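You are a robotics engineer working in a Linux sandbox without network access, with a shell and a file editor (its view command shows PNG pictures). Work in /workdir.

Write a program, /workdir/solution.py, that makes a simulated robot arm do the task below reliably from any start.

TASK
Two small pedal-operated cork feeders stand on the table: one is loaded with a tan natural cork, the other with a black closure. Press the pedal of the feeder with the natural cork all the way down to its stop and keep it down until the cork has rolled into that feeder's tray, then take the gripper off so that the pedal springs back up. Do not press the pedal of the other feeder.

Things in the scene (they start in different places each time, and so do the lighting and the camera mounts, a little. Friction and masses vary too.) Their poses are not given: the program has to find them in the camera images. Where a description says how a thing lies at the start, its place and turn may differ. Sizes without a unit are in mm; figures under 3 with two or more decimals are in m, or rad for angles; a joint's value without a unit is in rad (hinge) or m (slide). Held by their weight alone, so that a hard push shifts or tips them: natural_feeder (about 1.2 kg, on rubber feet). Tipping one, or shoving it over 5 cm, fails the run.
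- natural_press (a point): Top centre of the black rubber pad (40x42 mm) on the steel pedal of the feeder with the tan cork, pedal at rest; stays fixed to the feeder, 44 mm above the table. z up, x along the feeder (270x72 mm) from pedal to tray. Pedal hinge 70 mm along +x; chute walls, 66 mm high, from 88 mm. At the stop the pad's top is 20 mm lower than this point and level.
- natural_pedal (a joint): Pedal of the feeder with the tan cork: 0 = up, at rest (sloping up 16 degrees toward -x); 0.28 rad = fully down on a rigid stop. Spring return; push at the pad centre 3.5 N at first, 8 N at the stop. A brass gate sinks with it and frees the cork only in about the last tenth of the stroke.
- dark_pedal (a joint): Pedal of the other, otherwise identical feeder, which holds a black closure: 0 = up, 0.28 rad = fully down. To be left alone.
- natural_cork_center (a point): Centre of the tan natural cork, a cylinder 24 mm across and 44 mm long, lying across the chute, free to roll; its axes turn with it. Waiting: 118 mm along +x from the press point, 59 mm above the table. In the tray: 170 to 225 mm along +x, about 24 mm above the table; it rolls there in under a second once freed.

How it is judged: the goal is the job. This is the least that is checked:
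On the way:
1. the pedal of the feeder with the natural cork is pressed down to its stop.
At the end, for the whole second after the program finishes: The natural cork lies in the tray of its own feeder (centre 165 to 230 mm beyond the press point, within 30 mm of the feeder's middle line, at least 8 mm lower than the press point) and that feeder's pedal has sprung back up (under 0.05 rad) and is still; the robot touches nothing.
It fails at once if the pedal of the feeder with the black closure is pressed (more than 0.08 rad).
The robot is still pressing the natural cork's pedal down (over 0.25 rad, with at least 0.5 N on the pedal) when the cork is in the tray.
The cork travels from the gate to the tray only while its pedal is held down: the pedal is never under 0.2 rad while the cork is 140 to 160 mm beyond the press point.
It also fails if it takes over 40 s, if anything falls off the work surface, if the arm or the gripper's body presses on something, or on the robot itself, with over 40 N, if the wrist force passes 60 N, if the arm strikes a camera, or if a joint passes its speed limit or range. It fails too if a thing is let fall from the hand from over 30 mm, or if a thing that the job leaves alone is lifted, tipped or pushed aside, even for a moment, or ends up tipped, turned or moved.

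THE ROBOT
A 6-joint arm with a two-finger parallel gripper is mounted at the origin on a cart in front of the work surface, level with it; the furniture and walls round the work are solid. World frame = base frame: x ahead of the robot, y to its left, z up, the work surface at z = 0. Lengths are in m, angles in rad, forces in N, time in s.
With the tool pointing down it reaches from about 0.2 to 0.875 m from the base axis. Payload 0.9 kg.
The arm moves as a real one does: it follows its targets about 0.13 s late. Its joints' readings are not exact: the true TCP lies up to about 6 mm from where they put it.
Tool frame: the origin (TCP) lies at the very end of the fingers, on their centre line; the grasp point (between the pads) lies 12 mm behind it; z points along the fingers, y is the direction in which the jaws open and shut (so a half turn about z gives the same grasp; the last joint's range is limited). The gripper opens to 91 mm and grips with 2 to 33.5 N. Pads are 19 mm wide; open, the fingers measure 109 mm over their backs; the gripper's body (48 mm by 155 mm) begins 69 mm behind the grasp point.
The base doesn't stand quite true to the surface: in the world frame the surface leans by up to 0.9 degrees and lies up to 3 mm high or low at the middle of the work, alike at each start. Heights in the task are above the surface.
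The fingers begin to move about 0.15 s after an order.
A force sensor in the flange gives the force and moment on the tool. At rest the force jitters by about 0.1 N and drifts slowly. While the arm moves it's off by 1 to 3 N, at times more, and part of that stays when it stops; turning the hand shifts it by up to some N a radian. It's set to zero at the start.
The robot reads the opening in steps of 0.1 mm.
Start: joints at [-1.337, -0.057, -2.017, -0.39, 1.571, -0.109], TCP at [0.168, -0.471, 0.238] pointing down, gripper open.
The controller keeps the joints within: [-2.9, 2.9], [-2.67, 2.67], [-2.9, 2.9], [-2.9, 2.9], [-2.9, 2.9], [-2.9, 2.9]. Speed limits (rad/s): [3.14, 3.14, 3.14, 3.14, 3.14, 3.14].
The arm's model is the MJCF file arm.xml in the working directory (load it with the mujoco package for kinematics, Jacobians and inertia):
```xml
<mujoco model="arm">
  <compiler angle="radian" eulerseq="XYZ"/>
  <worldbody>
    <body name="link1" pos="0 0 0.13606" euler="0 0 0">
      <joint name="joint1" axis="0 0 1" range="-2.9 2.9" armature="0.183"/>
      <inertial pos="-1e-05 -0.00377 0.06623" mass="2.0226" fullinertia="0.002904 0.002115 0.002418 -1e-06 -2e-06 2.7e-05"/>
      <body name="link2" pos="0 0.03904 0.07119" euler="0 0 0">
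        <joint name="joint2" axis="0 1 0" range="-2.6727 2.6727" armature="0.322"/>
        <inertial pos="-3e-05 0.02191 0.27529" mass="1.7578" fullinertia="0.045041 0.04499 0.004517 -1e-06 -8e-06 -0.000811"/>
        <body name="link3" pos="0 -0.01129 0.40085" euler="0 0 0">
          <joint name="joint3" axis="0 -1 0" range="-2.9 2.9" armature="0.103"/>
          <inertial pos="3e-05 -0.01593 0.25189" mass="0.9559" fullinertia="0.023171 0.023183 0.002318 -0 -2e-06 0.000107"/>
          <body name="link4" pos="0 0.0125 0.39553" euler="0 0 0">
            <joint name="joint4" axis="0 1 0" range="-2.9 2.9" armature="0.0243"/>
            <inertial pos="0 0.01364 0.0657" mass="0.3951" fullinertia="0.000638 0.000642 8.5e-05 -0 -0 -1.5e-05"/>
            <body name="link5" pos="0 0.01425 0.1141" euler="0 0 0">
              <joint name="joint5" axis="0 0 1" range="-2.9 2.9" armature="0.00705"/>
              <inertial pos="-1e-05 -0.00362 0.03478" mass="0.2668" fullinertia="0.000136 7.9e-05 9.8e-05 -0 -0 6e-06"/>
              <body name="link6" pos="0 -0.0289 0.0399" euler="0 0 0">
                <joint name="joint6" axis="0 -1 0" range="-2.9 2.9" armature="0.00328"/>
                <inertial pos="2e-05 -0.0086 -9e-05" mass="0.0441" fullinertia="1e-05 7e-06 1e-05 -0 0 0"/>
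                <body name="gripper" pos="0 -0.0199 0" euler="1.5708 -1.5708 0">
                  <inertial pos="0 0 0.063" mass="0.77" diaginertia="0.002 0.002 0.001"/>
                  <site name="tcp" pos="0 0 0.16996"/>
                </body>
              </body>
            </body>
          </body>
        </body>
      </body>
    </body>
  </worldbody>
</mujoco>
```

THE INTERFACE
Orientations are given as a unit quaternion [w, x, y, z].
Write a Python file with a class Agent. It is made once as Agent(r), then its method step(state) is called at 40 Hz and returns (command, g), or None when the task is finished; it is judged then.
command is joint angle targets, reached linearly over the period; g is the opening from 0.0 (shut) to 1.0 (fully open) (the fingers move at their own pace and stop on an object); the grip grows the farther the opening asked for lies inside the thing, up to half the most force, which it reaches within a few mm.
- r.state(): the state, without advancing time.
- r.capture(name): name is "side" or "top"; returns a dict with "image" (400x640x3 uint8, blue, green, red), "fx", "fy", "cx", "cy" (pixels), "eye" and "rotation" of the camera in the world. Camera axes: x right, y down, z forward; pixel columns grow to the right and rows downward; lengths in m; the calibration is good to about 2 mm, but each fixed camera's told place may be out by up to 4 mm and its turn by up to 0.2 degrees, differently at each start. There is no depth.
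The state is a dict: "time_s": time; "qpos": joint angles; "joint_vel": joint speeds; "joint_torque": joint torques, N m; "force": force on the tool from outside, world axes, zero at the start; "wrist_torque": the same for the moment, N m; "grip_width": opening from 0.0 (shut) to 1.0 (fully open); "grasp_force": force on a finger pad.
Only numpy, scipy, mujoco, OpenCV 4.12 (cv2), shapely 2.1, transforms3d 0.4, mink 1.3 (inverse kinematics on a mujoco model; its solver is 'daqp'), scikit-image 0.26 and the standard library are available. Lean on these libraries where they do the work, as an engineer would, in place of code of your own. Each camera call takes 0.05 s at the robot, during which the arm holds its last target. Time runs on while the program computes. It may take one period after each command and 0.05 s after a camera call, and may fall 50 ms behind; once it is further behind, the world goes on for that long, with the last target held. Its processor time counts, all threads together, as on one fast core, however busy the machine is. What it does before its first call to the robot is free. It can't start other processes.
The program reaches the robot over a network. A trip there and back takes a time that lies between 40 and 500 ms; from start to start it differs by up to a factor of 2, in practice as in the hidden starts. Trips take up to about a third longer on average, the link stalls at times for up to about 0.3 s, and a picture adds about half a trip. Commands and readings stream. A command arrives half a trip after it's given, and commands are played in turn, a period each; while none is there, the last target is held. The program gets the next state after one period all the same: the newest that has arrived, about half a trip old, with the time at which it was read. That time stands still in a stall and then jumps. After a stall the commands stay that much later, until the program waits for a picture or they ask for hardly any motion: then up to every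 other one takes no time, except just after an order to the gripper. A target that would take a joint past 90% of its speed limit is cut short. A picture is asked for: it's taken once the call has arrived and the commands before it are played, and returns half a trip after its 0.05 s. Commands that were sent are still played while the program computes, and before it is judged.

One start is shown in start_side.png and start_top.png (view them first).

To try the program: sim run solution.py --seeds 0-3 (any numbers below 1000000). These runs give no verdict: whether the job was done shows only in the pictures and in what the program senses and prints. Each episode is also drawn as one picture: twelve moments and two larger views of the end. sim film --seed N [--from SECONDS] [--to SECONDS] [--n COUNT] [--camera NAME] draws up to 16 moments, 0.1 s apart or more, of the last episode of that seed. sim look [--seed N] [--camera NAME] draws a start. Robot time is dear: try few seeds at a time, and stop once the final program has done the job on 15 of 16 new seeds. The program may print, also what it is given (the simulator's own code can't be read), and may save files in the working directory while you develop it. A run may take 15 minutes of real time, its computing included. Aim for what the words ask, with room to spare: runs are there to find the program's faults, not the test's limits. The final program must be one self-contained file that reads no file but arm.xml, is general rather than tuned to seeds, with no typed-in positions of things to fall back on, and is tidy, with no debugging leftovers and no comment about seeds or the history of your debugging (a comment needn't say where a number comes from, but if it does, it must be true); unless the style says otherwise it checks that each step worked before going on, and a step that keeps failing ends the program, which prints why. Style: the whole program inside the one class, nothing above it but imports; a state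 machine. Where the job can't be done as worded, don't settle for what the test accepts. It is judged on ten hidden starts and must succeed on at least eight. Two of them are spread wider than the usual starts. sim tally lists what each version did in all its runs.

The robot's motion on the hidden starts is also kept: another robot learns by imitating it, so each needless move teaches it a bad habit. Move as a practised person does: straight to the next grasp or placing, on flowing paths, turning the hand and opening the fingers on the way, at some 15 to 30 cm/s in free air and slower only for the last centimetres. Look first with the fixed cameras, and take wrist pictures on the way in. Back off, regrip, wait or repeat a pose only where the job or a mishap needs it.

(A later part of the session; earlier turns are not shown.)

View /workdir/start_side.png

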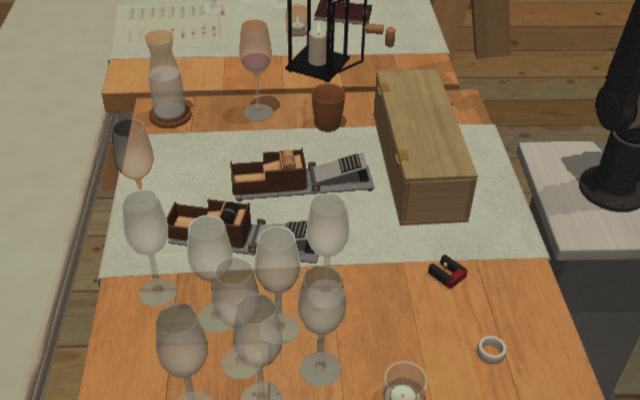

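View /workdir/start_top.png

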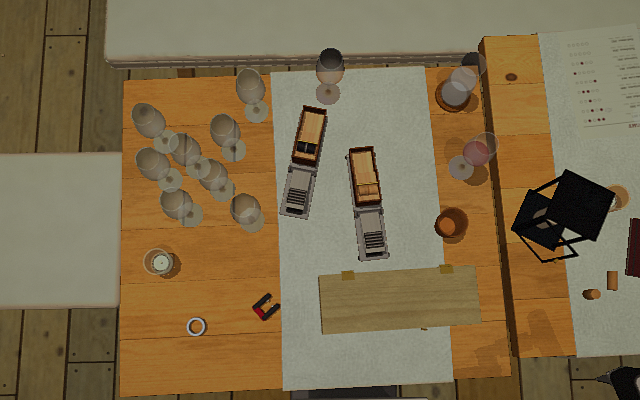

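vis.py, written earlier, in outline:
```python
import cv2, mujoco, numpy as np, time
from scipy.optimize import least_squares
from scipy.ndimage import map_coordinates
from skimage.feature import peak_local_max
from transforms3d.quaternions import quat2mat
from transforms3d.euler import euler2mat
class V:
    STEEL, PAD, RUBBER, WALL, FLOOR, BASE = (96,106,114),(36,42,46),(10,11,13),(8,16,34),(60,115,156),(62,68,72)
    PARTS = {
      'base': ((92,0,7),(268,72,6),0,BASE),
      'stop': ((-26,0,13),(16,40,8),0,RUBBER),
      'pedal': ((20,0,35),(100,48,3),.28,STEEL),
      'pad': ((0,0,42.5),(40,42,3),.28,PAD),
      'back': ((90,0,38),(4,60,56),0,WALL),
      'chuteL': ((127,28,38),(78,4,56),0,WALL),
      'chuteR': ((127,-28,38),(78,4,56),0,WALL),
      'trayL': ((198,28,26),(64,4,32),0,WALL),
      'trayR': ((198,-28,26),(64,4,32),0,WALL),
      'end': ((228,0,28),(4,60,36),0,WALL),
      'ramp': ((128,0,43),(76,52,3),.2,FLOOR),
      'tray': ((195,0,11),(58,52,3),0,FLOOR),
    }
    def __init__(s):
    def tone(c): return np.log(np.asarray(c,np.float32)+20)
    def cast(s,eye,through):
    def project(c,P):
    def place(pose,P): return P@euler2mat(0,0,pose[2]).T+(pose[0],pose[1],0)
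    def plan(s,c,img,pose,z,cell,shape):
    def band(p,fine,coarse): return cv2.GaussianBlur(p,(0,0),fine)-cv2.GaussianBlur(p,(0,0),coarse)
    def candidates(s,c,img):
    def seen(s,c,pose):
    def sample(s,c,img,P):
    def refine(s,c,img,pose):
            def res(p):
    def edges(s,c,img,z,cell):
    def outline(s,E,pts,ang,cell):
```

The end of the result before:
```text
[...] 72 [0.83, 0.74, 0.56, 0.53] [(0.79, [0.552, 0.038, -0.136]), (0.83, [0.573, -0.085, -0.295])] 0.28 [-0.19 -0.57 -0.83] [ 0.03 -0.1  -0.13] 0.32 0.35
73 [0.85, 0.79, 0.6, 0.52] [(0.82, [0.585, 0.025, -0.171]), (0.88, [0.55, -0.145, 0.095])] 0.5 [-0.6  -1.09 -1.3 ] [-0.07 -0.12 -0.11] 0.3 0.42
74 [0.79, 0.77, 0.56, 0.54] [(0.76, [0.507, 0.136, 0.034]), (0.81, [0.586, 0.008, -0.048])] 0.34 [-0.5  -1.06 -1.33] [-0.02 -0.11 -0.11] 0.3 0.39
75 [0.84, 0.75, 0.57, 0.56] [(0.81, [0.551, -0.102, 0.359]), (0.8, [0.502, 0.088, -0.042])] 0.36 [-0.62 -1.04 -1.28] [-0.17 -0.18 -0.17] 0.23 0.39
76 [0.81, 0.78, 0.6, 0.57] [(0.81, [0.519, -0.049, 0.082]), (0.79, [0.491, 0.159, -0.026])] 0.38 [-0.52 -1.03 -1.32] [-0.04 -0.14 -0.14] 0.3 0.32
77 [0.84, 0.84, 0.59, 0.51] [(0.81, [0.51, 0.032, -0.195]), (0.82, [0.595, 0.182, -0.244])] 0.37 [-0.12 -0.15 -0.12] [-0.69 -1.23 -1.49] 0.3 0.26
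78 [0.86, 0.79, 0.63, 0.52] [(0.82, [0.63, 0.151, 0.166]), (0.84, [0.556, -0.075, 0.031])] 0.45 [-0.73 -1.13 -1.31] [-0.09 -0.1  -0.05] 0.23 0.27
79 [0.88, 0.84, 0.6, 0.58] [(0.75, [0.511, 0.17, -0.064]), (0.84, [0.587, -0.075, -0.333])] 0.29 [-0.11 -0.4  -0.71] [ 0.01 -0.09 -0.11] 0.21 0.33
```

```bash
cd /workdir; cat > t2.py <<'E'
from vis import *
import pickle
A=pickle.load(open('data/all.pkl','rb'));v=V()
S=[68,28,21,23,34,2,26,47]
r=[np.vstack([cv2.resize(A[s]['top']['image'][100:260,190:330],None,fx=3,fy=3,interpolation=cv2.INTER_CUBIC),cv2.resize(A[s]['side']['image'][170:330,200:410],None,fx=2,fy=2,interpolation=cv2.INTER_CUBIC)]) for s in S]
cv2.imwrite('z.png',np.vstack([np.hstack(r[:4]),np.hstack(r[4:])]))
for s,d in A.items():
    t=time.process_time();M=v.glass_map(d);m=np.mean(M,0)
    pk=peak_local_max(m,min_distance=12,num_peaks=16)
    P=v.AREA[0]+pk[:,::-1]*.003
    k=np.argmin(np.linalg.norm(P-(.572,.255),axis=1))
    print(s,k,P[k].round(3),np.round([x[tuple(pk[k])] for x in M],2),np.round(m[tuple(pk.T)],2),round(time.process_time()-t,2))
E
OMP_NUM_THREADS=1 python t2.py
```

View /workdir/z.png

```text
0 0 [0.57  0.256] [0.85 0.67 0.28 0.66 0.48] [0.59 0.56 0.54 0.53 0.53 0.44 0.44 0.44 0.42 0.41 0.37 0.35 0.34 0.31
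 0.31 0.29] 0.7
1 1 [0.573 0.256] [0.82 0.63 0.27 0.74 0.58] [0.61 0.61 0.53 0.52 0.49 0.49 0.45 0.44 0.44 0.39 0.38 0.36 0.3  0.3
 0.3  0.29] 0.52
2 4 [0.57  0.256] [0.33 0.58 0.38 0.47 0.36] [0.51 0.48 0.46 0.45 0.42 0.4  0.39 0.36 0.35 0.34 0.34 0.33 0.31 0.31
 0.31 0.28] 0.5
3 0 [0.57  0.253] [0.75 0.66 0.49 0.65 0.68] [0.65 0.58 0.53 0.51 0.46 0.45 0.45 0.45 0.42 0.42 0.4  0.33 0.31 0.29
 0.29 0.28] 0.67
4 0 [0.57  0.256] [0.84 0.67 0.45 0.58 0.59] [0.63 0.57 0.53 0.47 0.47 0.46 0.44 0.43 0.41 0.4  0.4  0.33 0.3  0.28
 0.26 0.26] 0.66
5 0 [0.57  0.256] [0.84 0.65 0.34 0.52 0.54] [0.58 0.56 0.54 0.52 0.49 0.44 0.44 0.42 0.42 0.4  0.38 0.34 0.33 0.33
 0.33 0.32] 0.58
6 1 [0.57  0.256] [0.86 0.47 0.4  0.62 0.43] [0.58 0.56 0.52 0.52 0.43 0.43 0.42 0.42 0.42 0.41 0.37 0.3  0.26 0.26
 0.25 0.25] 0.64
7 7 [0.57  0.259] [0.32 0.67 0.26 0.39 0.66] [0.6  0.57 0.52 0.51 0.48 0.48 0.47 0.46 0.46 0.45 0.4  0.39 0.38 0.37
 0.35 0.35] 0.65
8 2 [0.573 0.256] [0.43 0.69 0.22 0.72 0.51] [0.54 0.52 0.51 0.51 0.44 0.42 0.41 0.41 0.4  0.4  0.36 0.35 0.34 0.31
 0.3  0.3 ] 0.54
9 0 [0.57  0.256] [0.84 0.44 0.4  0.62 0.57] [0.57 0.56 0.49 0.49 0.49 0.45 0.45 0.43 0.4  0.38 0.37 0.34 0.33 0.3
 0.29 0.28] 0.62
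10 0 [0.57  0.256] [0.83 0.69 0.26 0.59 0.64] [0.6  0.58 0.53 0.51 0.51 0.48 0.48 0.43 0.41 0.39 0.39 0.38 0.35 0.29
 0.27 0.26] 0.52
11 1 [0.573 0.256] [0.72 0.6  0.32 0.55 0.42] [0.55 0.52 0.52 0.51 0.5  0.5  0.45 0.43 0.4  0.39 0.38 0.35 0.33 0.31
 0.31 0.28] 0.43
12 0 [0.57  0.256] [0.84 0.64 0.38 0.59 0.65] [0.62 0.57 0.52 0.51 0.49 0.45 0.44 0.41 0.4  0.38 0.34 0.29 0.29 0.27
 0.27 0.26] 0.42
13 1 [0.573 0.256] [0.82 0.52 0.27 0.76 0.53] [0.62 0.58 0.53 0.49 0.48 0.46 0.44 0.43 0.42 0.39 0.39 0.34 0.31 0.3
 0.3  0.29] 0.53
14 1 [0.57  0.256] [0.83 0.59 0.33 0.57 0.61] [0.59 0.59 0.51 0.5  0.47 0.46 0.44 0.44 0.44 0.41 0.38 0.38 0.37 0.36
 0.33 0.33] 0.4
15 0 [0.57  0.256] [0.84 0.54 0.33 0.55 0.47] [0.55 0.54 0.47 0.45 0.44 0.42 0.41 0.41 0.38 0.36 0.34 0.34 0.32 0.3
 0.3  0.29] 0.41
16 0 [0.57  0.256] [0.85 0.54 0.3  0.58 0.54] [0.56 0.55 0.52 0.47 0.47 0.44 0.41 0.41 0.4  0.38 0.34 0.33 0.33 0.32
 0.29 0.28] 0.43
17 0 [0.57  0.256] [0.84 0.63 0.26 0.63 0.5 ] [0.57 0.55 0.53 0.5  0.46 0.43 0.43 0.42 0.39 0.38 0.37 0.3  0.3  0.29
 0.29 0.28] 0.42
18 1 [0.57  0.256] [0.54 0.56 0.48 0.61 0.47] [0.57 0.53 0.52 0.5  0.49 0.45 0.45 0.44 0.41 0.4  0.38 0.35 0.35 0.3
 0.3  0.3 ] 0.4
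19 0 [0.57  0.256] [0.83 0.63 0.39 0.6  0.5 ] [0.59 0.56 0.54 0.53 0.45 0.45 0.43 0.43 0.4  0.37 0.37 0.35 0.33 0.3
 0.3  0.29] 0.4
20 2 [0.57  0.256] [0.21 0.76 0.43 0.74 0.62] [0.6  0.56 0.55 0.52 0.49 0.48 0.45 0.45 0.41 0.39 0.36 0.33 0.33 0.31
 0.27 0.25] 0.41
21 5 [0.57  0.259] [0.46 0.53 0.36 0.47 0.6 ] [0.61 0.53 0.52 0.51 0.5  0.48 0.47 0.44 0.44 0.43 0.36 0.34 0.33 0.29
 0.28 0.27] 0.45
22 1 [0.57  0.253] [0.61 0.63 0.42 0.59 0.49] [0.56 0.55 0.51 0.49 0.46 0.43 0.42 0.41 0.38 0.38 0.36 0.35 0.31 0.31
 0.3  0.3 ] 0.45
23 8 [0.573 0.259] [0.2  0.68 0.28 0.54 0.08] [0.49 0.49 0.48 0.47 0.4  0.37 0.36 0.36 0.36 0.35 0.34 0.29 0.29 0.29
 0.29 0.26] 0.46
24 0 [0.573 0.256] [0.82 0.5  0.35 0.67 0.57] [0.58 0.56 0.51 0.51 0.44 0.44 0.42 0.41 0.4  0.38 0.37 0.37 0.3  0.27
 0.27 0.26] 0.45
25 1 [0.573 0.256] [0.78 0.66 0.25 0.71 0.33] [0.6  0.54 0.54 0.5  0.46 0.45 0.44 0.43 0.43 0.41 0.36 0.32 0.32 0.29
 0.27 0.27] 0.44
26 0 [0.57  0.256] [0.71 0.61 0.37 0.63 0.68] [0.6  0.59 0.54 0.52 0.49 0.44 0.42 0.42 0.42 0.41 0.37 0.29 0.28 0.27
 0.25 0.24] 0.43
27 1 [0.573 0.256] [0.77 0.52 0.28 0.74 0.69] [0.62 0.6  0.55 0.52 0.48 0.47 0.44 0.44 0.43 0.42 0.42 0.37 0.33 0.32
 0.32 0.28] 0.45
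28 5 [0.573 0.256] [0.53 0.29 0.24 0.65 0.65] [0.59 0.54 0.52 0.49 0.49 0.47 0.45 0.44 0.44 0.43 0.42 0.36 0.3  0.3
 0.29 0.27] 0.46
29 0 [0.57  0.256] [0.85 0.67 0.32 0.63 0.53] [0.6  0.58 0.52 0.51 0.48 0.48 0.47 0.47 0.42 0.41 0.37 0.35 0.35 0.29
 0.29 0.28] 0.44
30 3 [0.573 0.256] [0.23 0.59 0.18 0.74 0.59] [0.57 0.53 0.5  0.47 0.45 0.44 0.42 0.42 0.41 0.41 0.34 0.3  0.3  0.27
 0.27 0.27] 0.45
31 0 [0.57  0.256] [0.85 0.66 0.28 0.63 0.72] [0.63 0.6  0.59 0.51 0.51 0.48 0.46 0.46 0.45 0.42 0.39 0.35 0.32 0.3
 0.29 0.29] 0.44
32 0 [0.57  0.256] [0.81 0.69 0.33 0.53 0.57] [0.59 0.55 0.52 0.52 0.49 0.43 0.43 0.4  0.4  0.39 0.37 0.36 0.34 0.32
 0.3  0.3 ] 0.4
33 0 [0.57  0.256] [0.85 0.63 0.37 0.64 0.46] [0.59 0.55 0.52 0.5  0.47 0.44 0.43 0.43 0.38 0.38 0.36 0.35 0.34 0.34
 0.32 0.31] 0.42
34 10 [0.573 0.256] [ 0.09  0.34 -0.08  0.74  0.62] [0.56 0.5  0.49 0.49 0.48 0.45 0.41 0.41 0.4  0.39 0.34 0.34 0.29 0.27
 0.26 0.26] 0.42
35 0 [0.57  0.256] [0.82 0.65 0.33 0.58 0.43] [0.56 0.52 0.51 0.51 0.46 0.44 0.42 0.4  0.4  0.38 0.38 0.37 0.35 0.3
 0.29 0.29] 0.55
36 1 [0.573 0.256] [0.78 0.46 0.38 0.67 0.62] [0.59 0.58 0.53 0.5  0.48 0.47 0.47 0.44 0.42 0.38 0.38 0.33 0.33 0.29
 0.27 0.26] 0.5
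37 0 [0.57  0.256] [0.83 0.73 0.37 0.56 0.5 ] [0.6  0.55 0.53 0.51 0.51 0.47 0.41 0.4  0.39 0.38 0.37 0.36 0.33 0.33
 0.31 0.3 ] 0.49
38 4 [0.573 0.256] [0.34 0.42 0.36 0.63 0.65] [0.6  0.58 0.55 0.51 0.48 0.47 0.46 0.45 0.45 0.42 0.39 0.32 0.27 0.26
 0.26 0.26] 0.45
39 0 [0.57  0.256] [0.86 0.53 0.41 0.58 0.46] [0.57 0.55 0.54 0.51 0.43 0.42 0.41 0.41 0.4  0.37 0.36 0.33 0.32 0.32
 0.31 0.29] 0.45
40 0 [0.57  0.256] [0.84 0.53 0.43 0.62 0.58] [0.6  0.56 0.54 0.48 0.48 0.45 0.44 0.43 0.43 0.41 0.38 0.37 0.35 0.3
 0.29 0.29] 0.53
41 0 [0.57  0.256] [0.83 0.6  0.34 0.58 0.57] [0.58 0.56 0.55 0.51 0.5  0.47 0.45 0.41 0.39 0.38 0.36 0.33 0.32 0.31
 0.31 0.28] 0.57
42 1 [0.57  0.256] [0.85 0.42 0.38 0.62 0.59] [0.59 0.57 0.56 0.53 0.5  0.47 0.46 0.43 0.42 0.38 0.35 0.32 0.32 0.32
 0.31 0.29] 0.55
43 0 [0.57  0.256] [0.86 0.73 0.34 0.61 0.5 ] [0.61 0.54 0.51 0.49 0.48 0.45 0.45 0.45 0.42 0.41 0.36 0.31 0.29 0.29
 0.28 0.27] 0.42
44 1 [0.57  0.256] [0.85 0.62 0.36 0.65 0.53] [0.61 0.6  0.55 0.52 0.51 0.48 0.45 0.43 0.43 0.42 0.39 0.35 0.31 0.27
 0.26 0.26] 0.43
45 0 [0.573 0.256] [0.81 0.59 0.32 0.59 0.35] [0.53 0.49 0.49 0.49 0.47 0.4  0.39 0.37 0.36 0.34 0.31 0.3  0.3  0.3
 0.27 0.27] 0.46
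46 1 [0.57  0.256] [0.81 0.52 0.23 0.6  0.68] [0.57 0.57 0.51 0.49 0.47 0.46 0.45 0.44 0.42 0.37 0.36 0.36 0.35 0.32
 0.31 0.3 ] 0.44
47 2 [0.573 0.256] [0.57 0.43 0.34 0.71 0.63] [0.58 0.54 0.54 0.52 0.48 0.47 0.45 0.44 0.4  0.39 0.39 0.35 0.29 0.28
 0.28 0.26] 0.48
48 0 [0.57  0.256] [0.85 0.64 0.29 0.68 0.71] [0.63 0.6  0.55 0.52 0.47 0.46 0.46 0.42 0.42 0.41 0.4  0.33 0.33 0.32
 0.32 0.32] 0.46
49 0 [0.57  0.256] [0.8  0.65 0.24 0.6  0.6 ] [0.58 0.55 0.47 0.47 0.46 0.42 0.42 0.4  0.4  0.4  0.39 0.36 0.35 0.3
 0.29 0.26] 0.45
50 0 [0.57  0.256] [0.85 0.72 0.44 0.53 0.28] [0.56 0.51 0.48 0.48 0.48 0.4  0.38 0.37 0.37 0.37 0.35 0.34 0.34 0.31
 0.31 0.29] 0.45
51 0 [0.57  0.256] [0.85 0.65 0.35 0.57 0.63] [0.61 0.54 0.52 0.49 0.43 0.42 0.42 0.41 0.39 0.38 0.38 0.37 0.35 0.32
 0.32 0.31] 0.48
52 0 [0.57  0.256] [0.85 0.65 0.32 0.56 0.21] [0.52 0.5  0.48 0.48 0.45 0.43 0.43 0.42 0.41 0.39 0.36 0.36 0.36 0.35
 0.33 0.32] 0.54
53 2 [0.573 0.256] [0.37 0.4  0.37 0.72 0.68] [0.6  0.54 0.51 0.5  0.48 0.46 0.45 0.45 0.45 0.44 0.37 0.32 0.32 0.28
 0.28 0.27] 0.54
54 0 [0.57  0.256] [0.77 0.61 0.29 0.62 0.49] [0.56 0.53 0.52 0.51 0.42 0.41 0.41 0.41 0.39 0.38 0.33 0.32 0.31 0.31
 0.3  0.29] 0.58
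55 0 [0.57  0.256] [0.84 0.6  0.29 0.57 0.56] [0.57 0.53 0.49 0.48 0.47 0.45 0.42 0.42 0.4  0.4  0.32 0.31 0.29 0.29
 0.29 0.28] 0.56
56 0 [0.573 0.256] [0.82 0.57 0.2  0.72 0.58] [0.58 0.57 0.51 0.5  0.49 0.49 0.47 0.41 0.41 0.4  0.4  0.37 0.33 0.33
 0.31 0.3 ] 0.53
57 7 [0.573 0.256] [0.29 0.15 0.32 0.68 0.64] [0.57 0.53 0.52 0.5  0.47 0.46 0.43 0.42 0.4  0.39 0.36 0.28 0.27 0.26
 0.25 0.23] 0.43
58 0 [0.57  0.256] [0.84 0.71 0.28 0.62 0.48] [0.59 0.57 0.54 0.52 0.5  0.48 0.44 0.41 0.39 0.38 0.37 0.34 0.33 0.32
 0.3  0.29] 0.44
59 0 [0.57  0.256] [0.84 0.69 0.32 0.56 0.43] [0.57 0.52 0.51 0.5  0.5  0.42 0.41 0.41 0.39 0.38 0.38 0.38 0.37 0.36
 0.34 0.33] 0.41
60 0 [0.573 0.256] [0.87 0.39 0.34 0.68 0.3 ] [0.52 0.51 0.5  0.47 0.43 0.43 0.42 0.41 0.41 0.4  0.39 0.38 0.35 0.34
 0.33 0.31] 0.4
61 0 [0.57  0.256] [0.72 0.66 0.36 0.54 0.51] [0.56 0.54 0.53 0.52 0.45 0.44 0.42 0.41 0.39 0.38 0.33 0.33 0.33 0.32
 0.28 0.26] 0.41
62 5 [0.57  0.256] [0.45 0.4  0.36 0.44 0.5 ] [0.53 0.52 0.51 0.45 0.44 0.43 0.43 0.41 0.4  0.39 0.37 0.35 0.34 0.33
 0.33 0.31] 0.43
63 5 [0.573 0.256] [0.29 0.49 0.17 0.74 0.61] [0.58 0.5  0.49 0.48 0.47 0.46 0.44 0.44 0.39 0.39 0.38 0.31 0.3  0.3
 0.27 0.27] 0.43
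64 0 [0.57  0.256] [0.84 0.61 0.47 0.62 0.58] [0.62 0.6  0.5  0.47 0.45 0.45 0.44 0.44 0.42 0.4  0.37 0.34 0.33 0.29
 0.27 0.26] 0.45
65 1 [0.57  0.259] [0.59 0.59 0.39 0.64 0.67] [0.62 0.58 0.54 0.53 0.5  0.49 0.47 0.44 0.42 0.42 0.4  0.4  0.29 0.29
 0.28 0.27] 0.43
66 0 [0.57  0.256] [0.84 0.66 0.46 0.52 0.66] [0.63 0.57 0.52 0.51 0.5  0.45 0.44 0.41 0.41 0.4  0.39 0.38 0.35 0.34
 0.32 0.29] 0.42
67 0 [0.573 0.256] [0.87 0.48 0.41 0.74 0.52] [0.6  0.58 0.54 0.51 0.46 0.44 0.43 0.43 0.41 0.41 0.38 0.36 0.35 0.31
 0.3  0.29] 0.42
68 4 [0.573 0.253] [0.42 0.46 0.22 0.75 0.52] [0.53 0.51 0.5  0.49 0.47 0.45 0.44 0.4  0.4  0.39 0.38 0.37 0.31 0.3
 0.29 0.28] 0.42
69 1 [0.573 0.253] [0.75 0.57 0.37 0.66 0.44] [0.57 0.56 0.54 0.53 0.48 0.47 0.43 0.42 0.42 0.39 0.36 0.32 0.3  0.3
 0.27 0.25] 0.42
70 0 [0.57  0.256] [0.84 0.58 0.26 0.59 0.44] [0.54 0.51 0.45 0.43 0.43 0.4  0.39 0.37 0.36 0.35 0.34 0.29 0.27 0.27
 0.26 0.25] 0.52
71 5 [0.57  0.256] [0.48 0.32 0.34 0.54 0.43] [0.54 0.53 0.46 0.46 0.43 0.42 0.41 0.41 0.39 0.36 0.34 0.29 0.28 0.27
 0.27 0.27] 0.55
72 0 [0.57  0.256] [0.84 0.71 0.29 0.64 0.65] [0.63 0.58 0.52 0.52 0.49 0.49 0.45 0.45 0.44 0.4  0.38 0.37 0.32 0.31
 0.31 0.3 ] 0.65
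73 0 [0.57  0.256] [0.85 0.63 0.38 0.6  0.38] [0.57 0.52 0.52 0.5  0.44 0.43 0.42 0.4  0.4  0.39 0.36 0.35 0.32 0.31
 0.29 0.28] 0.7
74 1 [0.57  0.256] [0.83 0.55 0.31 0.6  0.44] [0.56 0.55 0.53 0.47 0.44 0.43 0.42 0.42 0.38 0.35 0.35 0.35 0.32 0.32
 0.32 0.31] 0.71
75 0 [0.57  0.256] [0.83 0.61 0.21 0.64 0.49] [0.56 0.54 0.52 0.51 0.51 0.44 0.44 0.38 0.37 0.37 0.37 0.36 0.36 0.33
 0.31 0.3 ] 0.71
76 0 [0.573 0.256] [0.86 0.67 0.24 0.62 0.39] [0.56 0.52 0.51 0.5  0.5  0.49 0.43 0.4  0.39 0.39 0.37 0.36 0.34 0.34
 0.34 0.33] 0.72
77 1 [0.57  0.256] [0.8  0.6  0.3  0.74 0.63] [0.63 0.61 0.52 0.52 0.52 0.5  0.46 0.43 0.42 0.41 0.4  0.37 0.36 0.3
 0.29 0.29] 0.72
78 0 [0.573 0.256] [0.8  0.66 0.5  0.66 0.73] [0.67 0.59 0.51 0.51 0.5  0.48 0.48 0.45 0.42 0.41 0.4  0.38 0.36 0.35
 0.32 0.32] 0.63
79 1 [0.57  0.256] [0.85 0.58 0.3  0.61 0.43] [0.56 0.56 0.53 0.52 0.46 0.44 0.43 0.41 0.38 0.37 0.36 0.35 0.31 0.3
 0.3  0.3 ] 0.68
```

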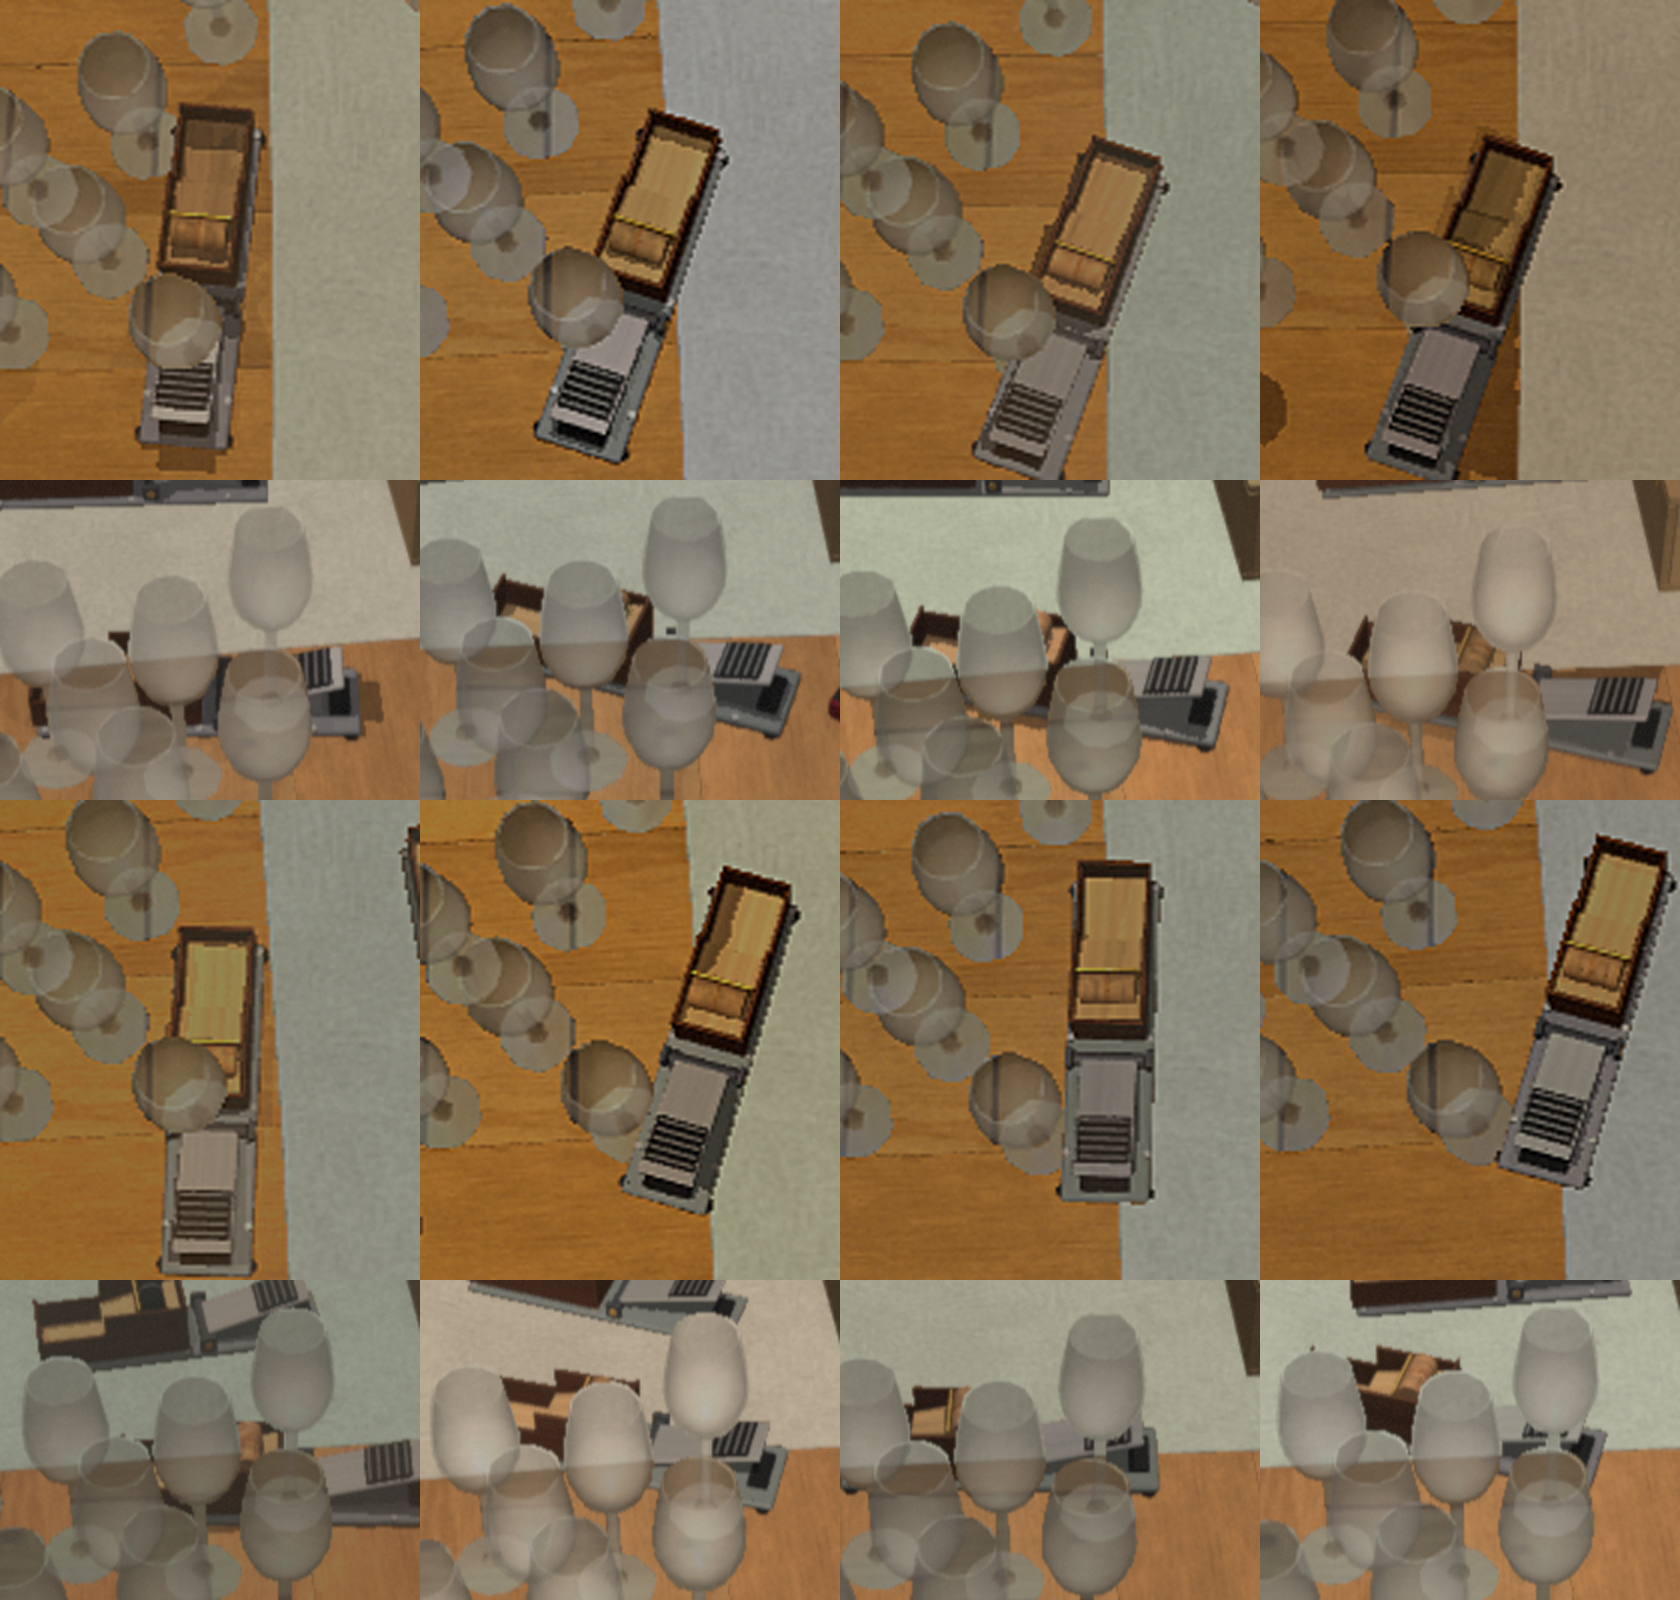

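```bash
cd /workdir; cat > t3.py <<'E'
from vis import *
import pickle
A=pickle.load(open('data/all.pkl','rb'));v=V()
# mean rectified pictures: sharp where things do not move
ims=[]
for n,z in(('top',.117),('top',.135),('top',.202),('side',.202)):
    ims.append(np.mean([v.plan(d[n],d[n]['image'],(.25,-.3,0),z,.001,(450,700)) for d in A.values()],0)[::-1])
cv2.imwrite('z.png',np.hstack(ims)*1.3)
a=np.linspace(0,2*np.pi,90,endpoint=False);cell=.002
v.AREA=np.array([[.572-.06,.256-.06],[.572+.06,.256+.06]])
for n,zs in(('top',(0,.005,.11,.12,.13,.14,.15,.19,.2,.205)),('side',(0,.005,.195,.2,.205))):
  for z in zs:
    E=[v.edges(d[n],v.tone(d[n]['image']),z,cell) for d in list(A.values())[:20]]
    print(n,z,[(r,round(float(np.mean([v.outline(e,r*np.c_[np.cos(a),np.sin(a)],a,cell)[29:32,29:32].max() for e in E])),2)) for r in (.021,.023,.025,.027,.029,.031,.033,.035)])
E
python t3.py
```

View /workdir/z.png

```text
top 0 [(0.021, -0.07), (0.023, 0.02), (0.025, 0.21), (0.027, 0.37), (0.029, 0.66), (0.031, 0.77), (0.033, 0.65), (0.035, 0.36)]
top 0.005 [(0.021, -0.02), (0.023, 0.11), (0.025, 0.27), (0.027, 0.4), (0.029, 0.68), (0.031, 0.77), (0.033, 0.62), (0.035, 0.36)]
top 0.11 [(0.021, 0.31), (0.023, 0.42), (0.025, 0.51), (0.027, 0.58), (0.029, 0.64), (0.031, 0.65), (0.033, 0.64), (0.035, 0.59)]
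top 0.12 [(0.021, 0.36), (0.023, 0.43), (0.025, 0.51), (0.027, 0.58), (0.029, 0.62), (0.031, 0.65), (0.033, 0.65), (0.035, 0.62)]
top 0.13 [(0.021, 0.41), (0.023, 0.47), (0.025, 0.51), (0.027, 0.57), (0.029, 0.61), (0.031, 0.64), (0.033, 0.66), (0.035, 0.64)]
top 0.14 [(0.021, 0.45), (0.023, 0.5), (0.025, 0.53), (0.027, 0.58), (0.029, 0.6), (0.031, 0.63), (0.033, 0.64), (0.035, 0.66)]
top 0.15 [(0.021, 0.48), (0.023, 0.53), (0.025, 0.55), (0.027, 0.56), (0.029, 0.57), (0.031, 0.61), (0.033, 0.66), (0.035, 0.67)]
top 0.19 [(0.021, 0.34), (0.023, 0.38), (0.025, 0.48), (0.027, 0.64), (0.029, 0.57), (0.031, 0.44), (0.033, 0.35), (0.035, 0.29)]
top 0.2 [(0.021, 0.36), (0.023, 0.37), (0.025, 0.44), (0.027, 0.51), (0.029, 0.44), (0.031, 0.37), (0.033, 0.29), (0.035, 0.22)]
top 0.205 [(0.021, 0.37), (0.023, 0.37), (0.025, 0.4), (0.027, 0.43), (0.029, 0.37), (0.031, 0.34), (0.033, 0.27), (0.035, 0.18)]
side 0 [(0.021, 0.08), (0.023, 0.27), (0.025, 0.39), (0.027, 0.44), (0.029, 0.52), (0.031, 0.63), (0.033, 0.55), (0.035, 0.41)]
side 0.005 [(0.021, 0.0), (0.023, 0.07), (0.025, 0.18), (0.027, 0.37), (0.029, 0.6), (0.031, 0.74), (0.033, 0.64), (0.035, 0.41)]
side 0.195 [(0.021, 0.22), (0.023, 0.21), (0.025, 0.26), (0.027, 0.31), (0.029, 0.37), (0.031, 0.35), (0.033, 0.28), (0.035, 0.21)]
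side 0.2 [(0.021, 0.32), (0.023, 0.46), (0.025, 0.53), (0.027, 0.5), (0.029, 0.44), (0.031, 0.35), (0.033, 0.26), (0.035, 0.16)]
side 0.205 [(0.021, 0.35), (0.023, 0.53), (0.025, 0.62), (0.027, 0.56), (0.029, 0.39), (0.031, 0.23), (0.033, 0.13), (0.035, 0.05)]
[ WARN:0@5.355] global loadsave.cpp:1063 imwrite_ Unsupported depth image for selected encoder is fallbacked to CV_8U.
```

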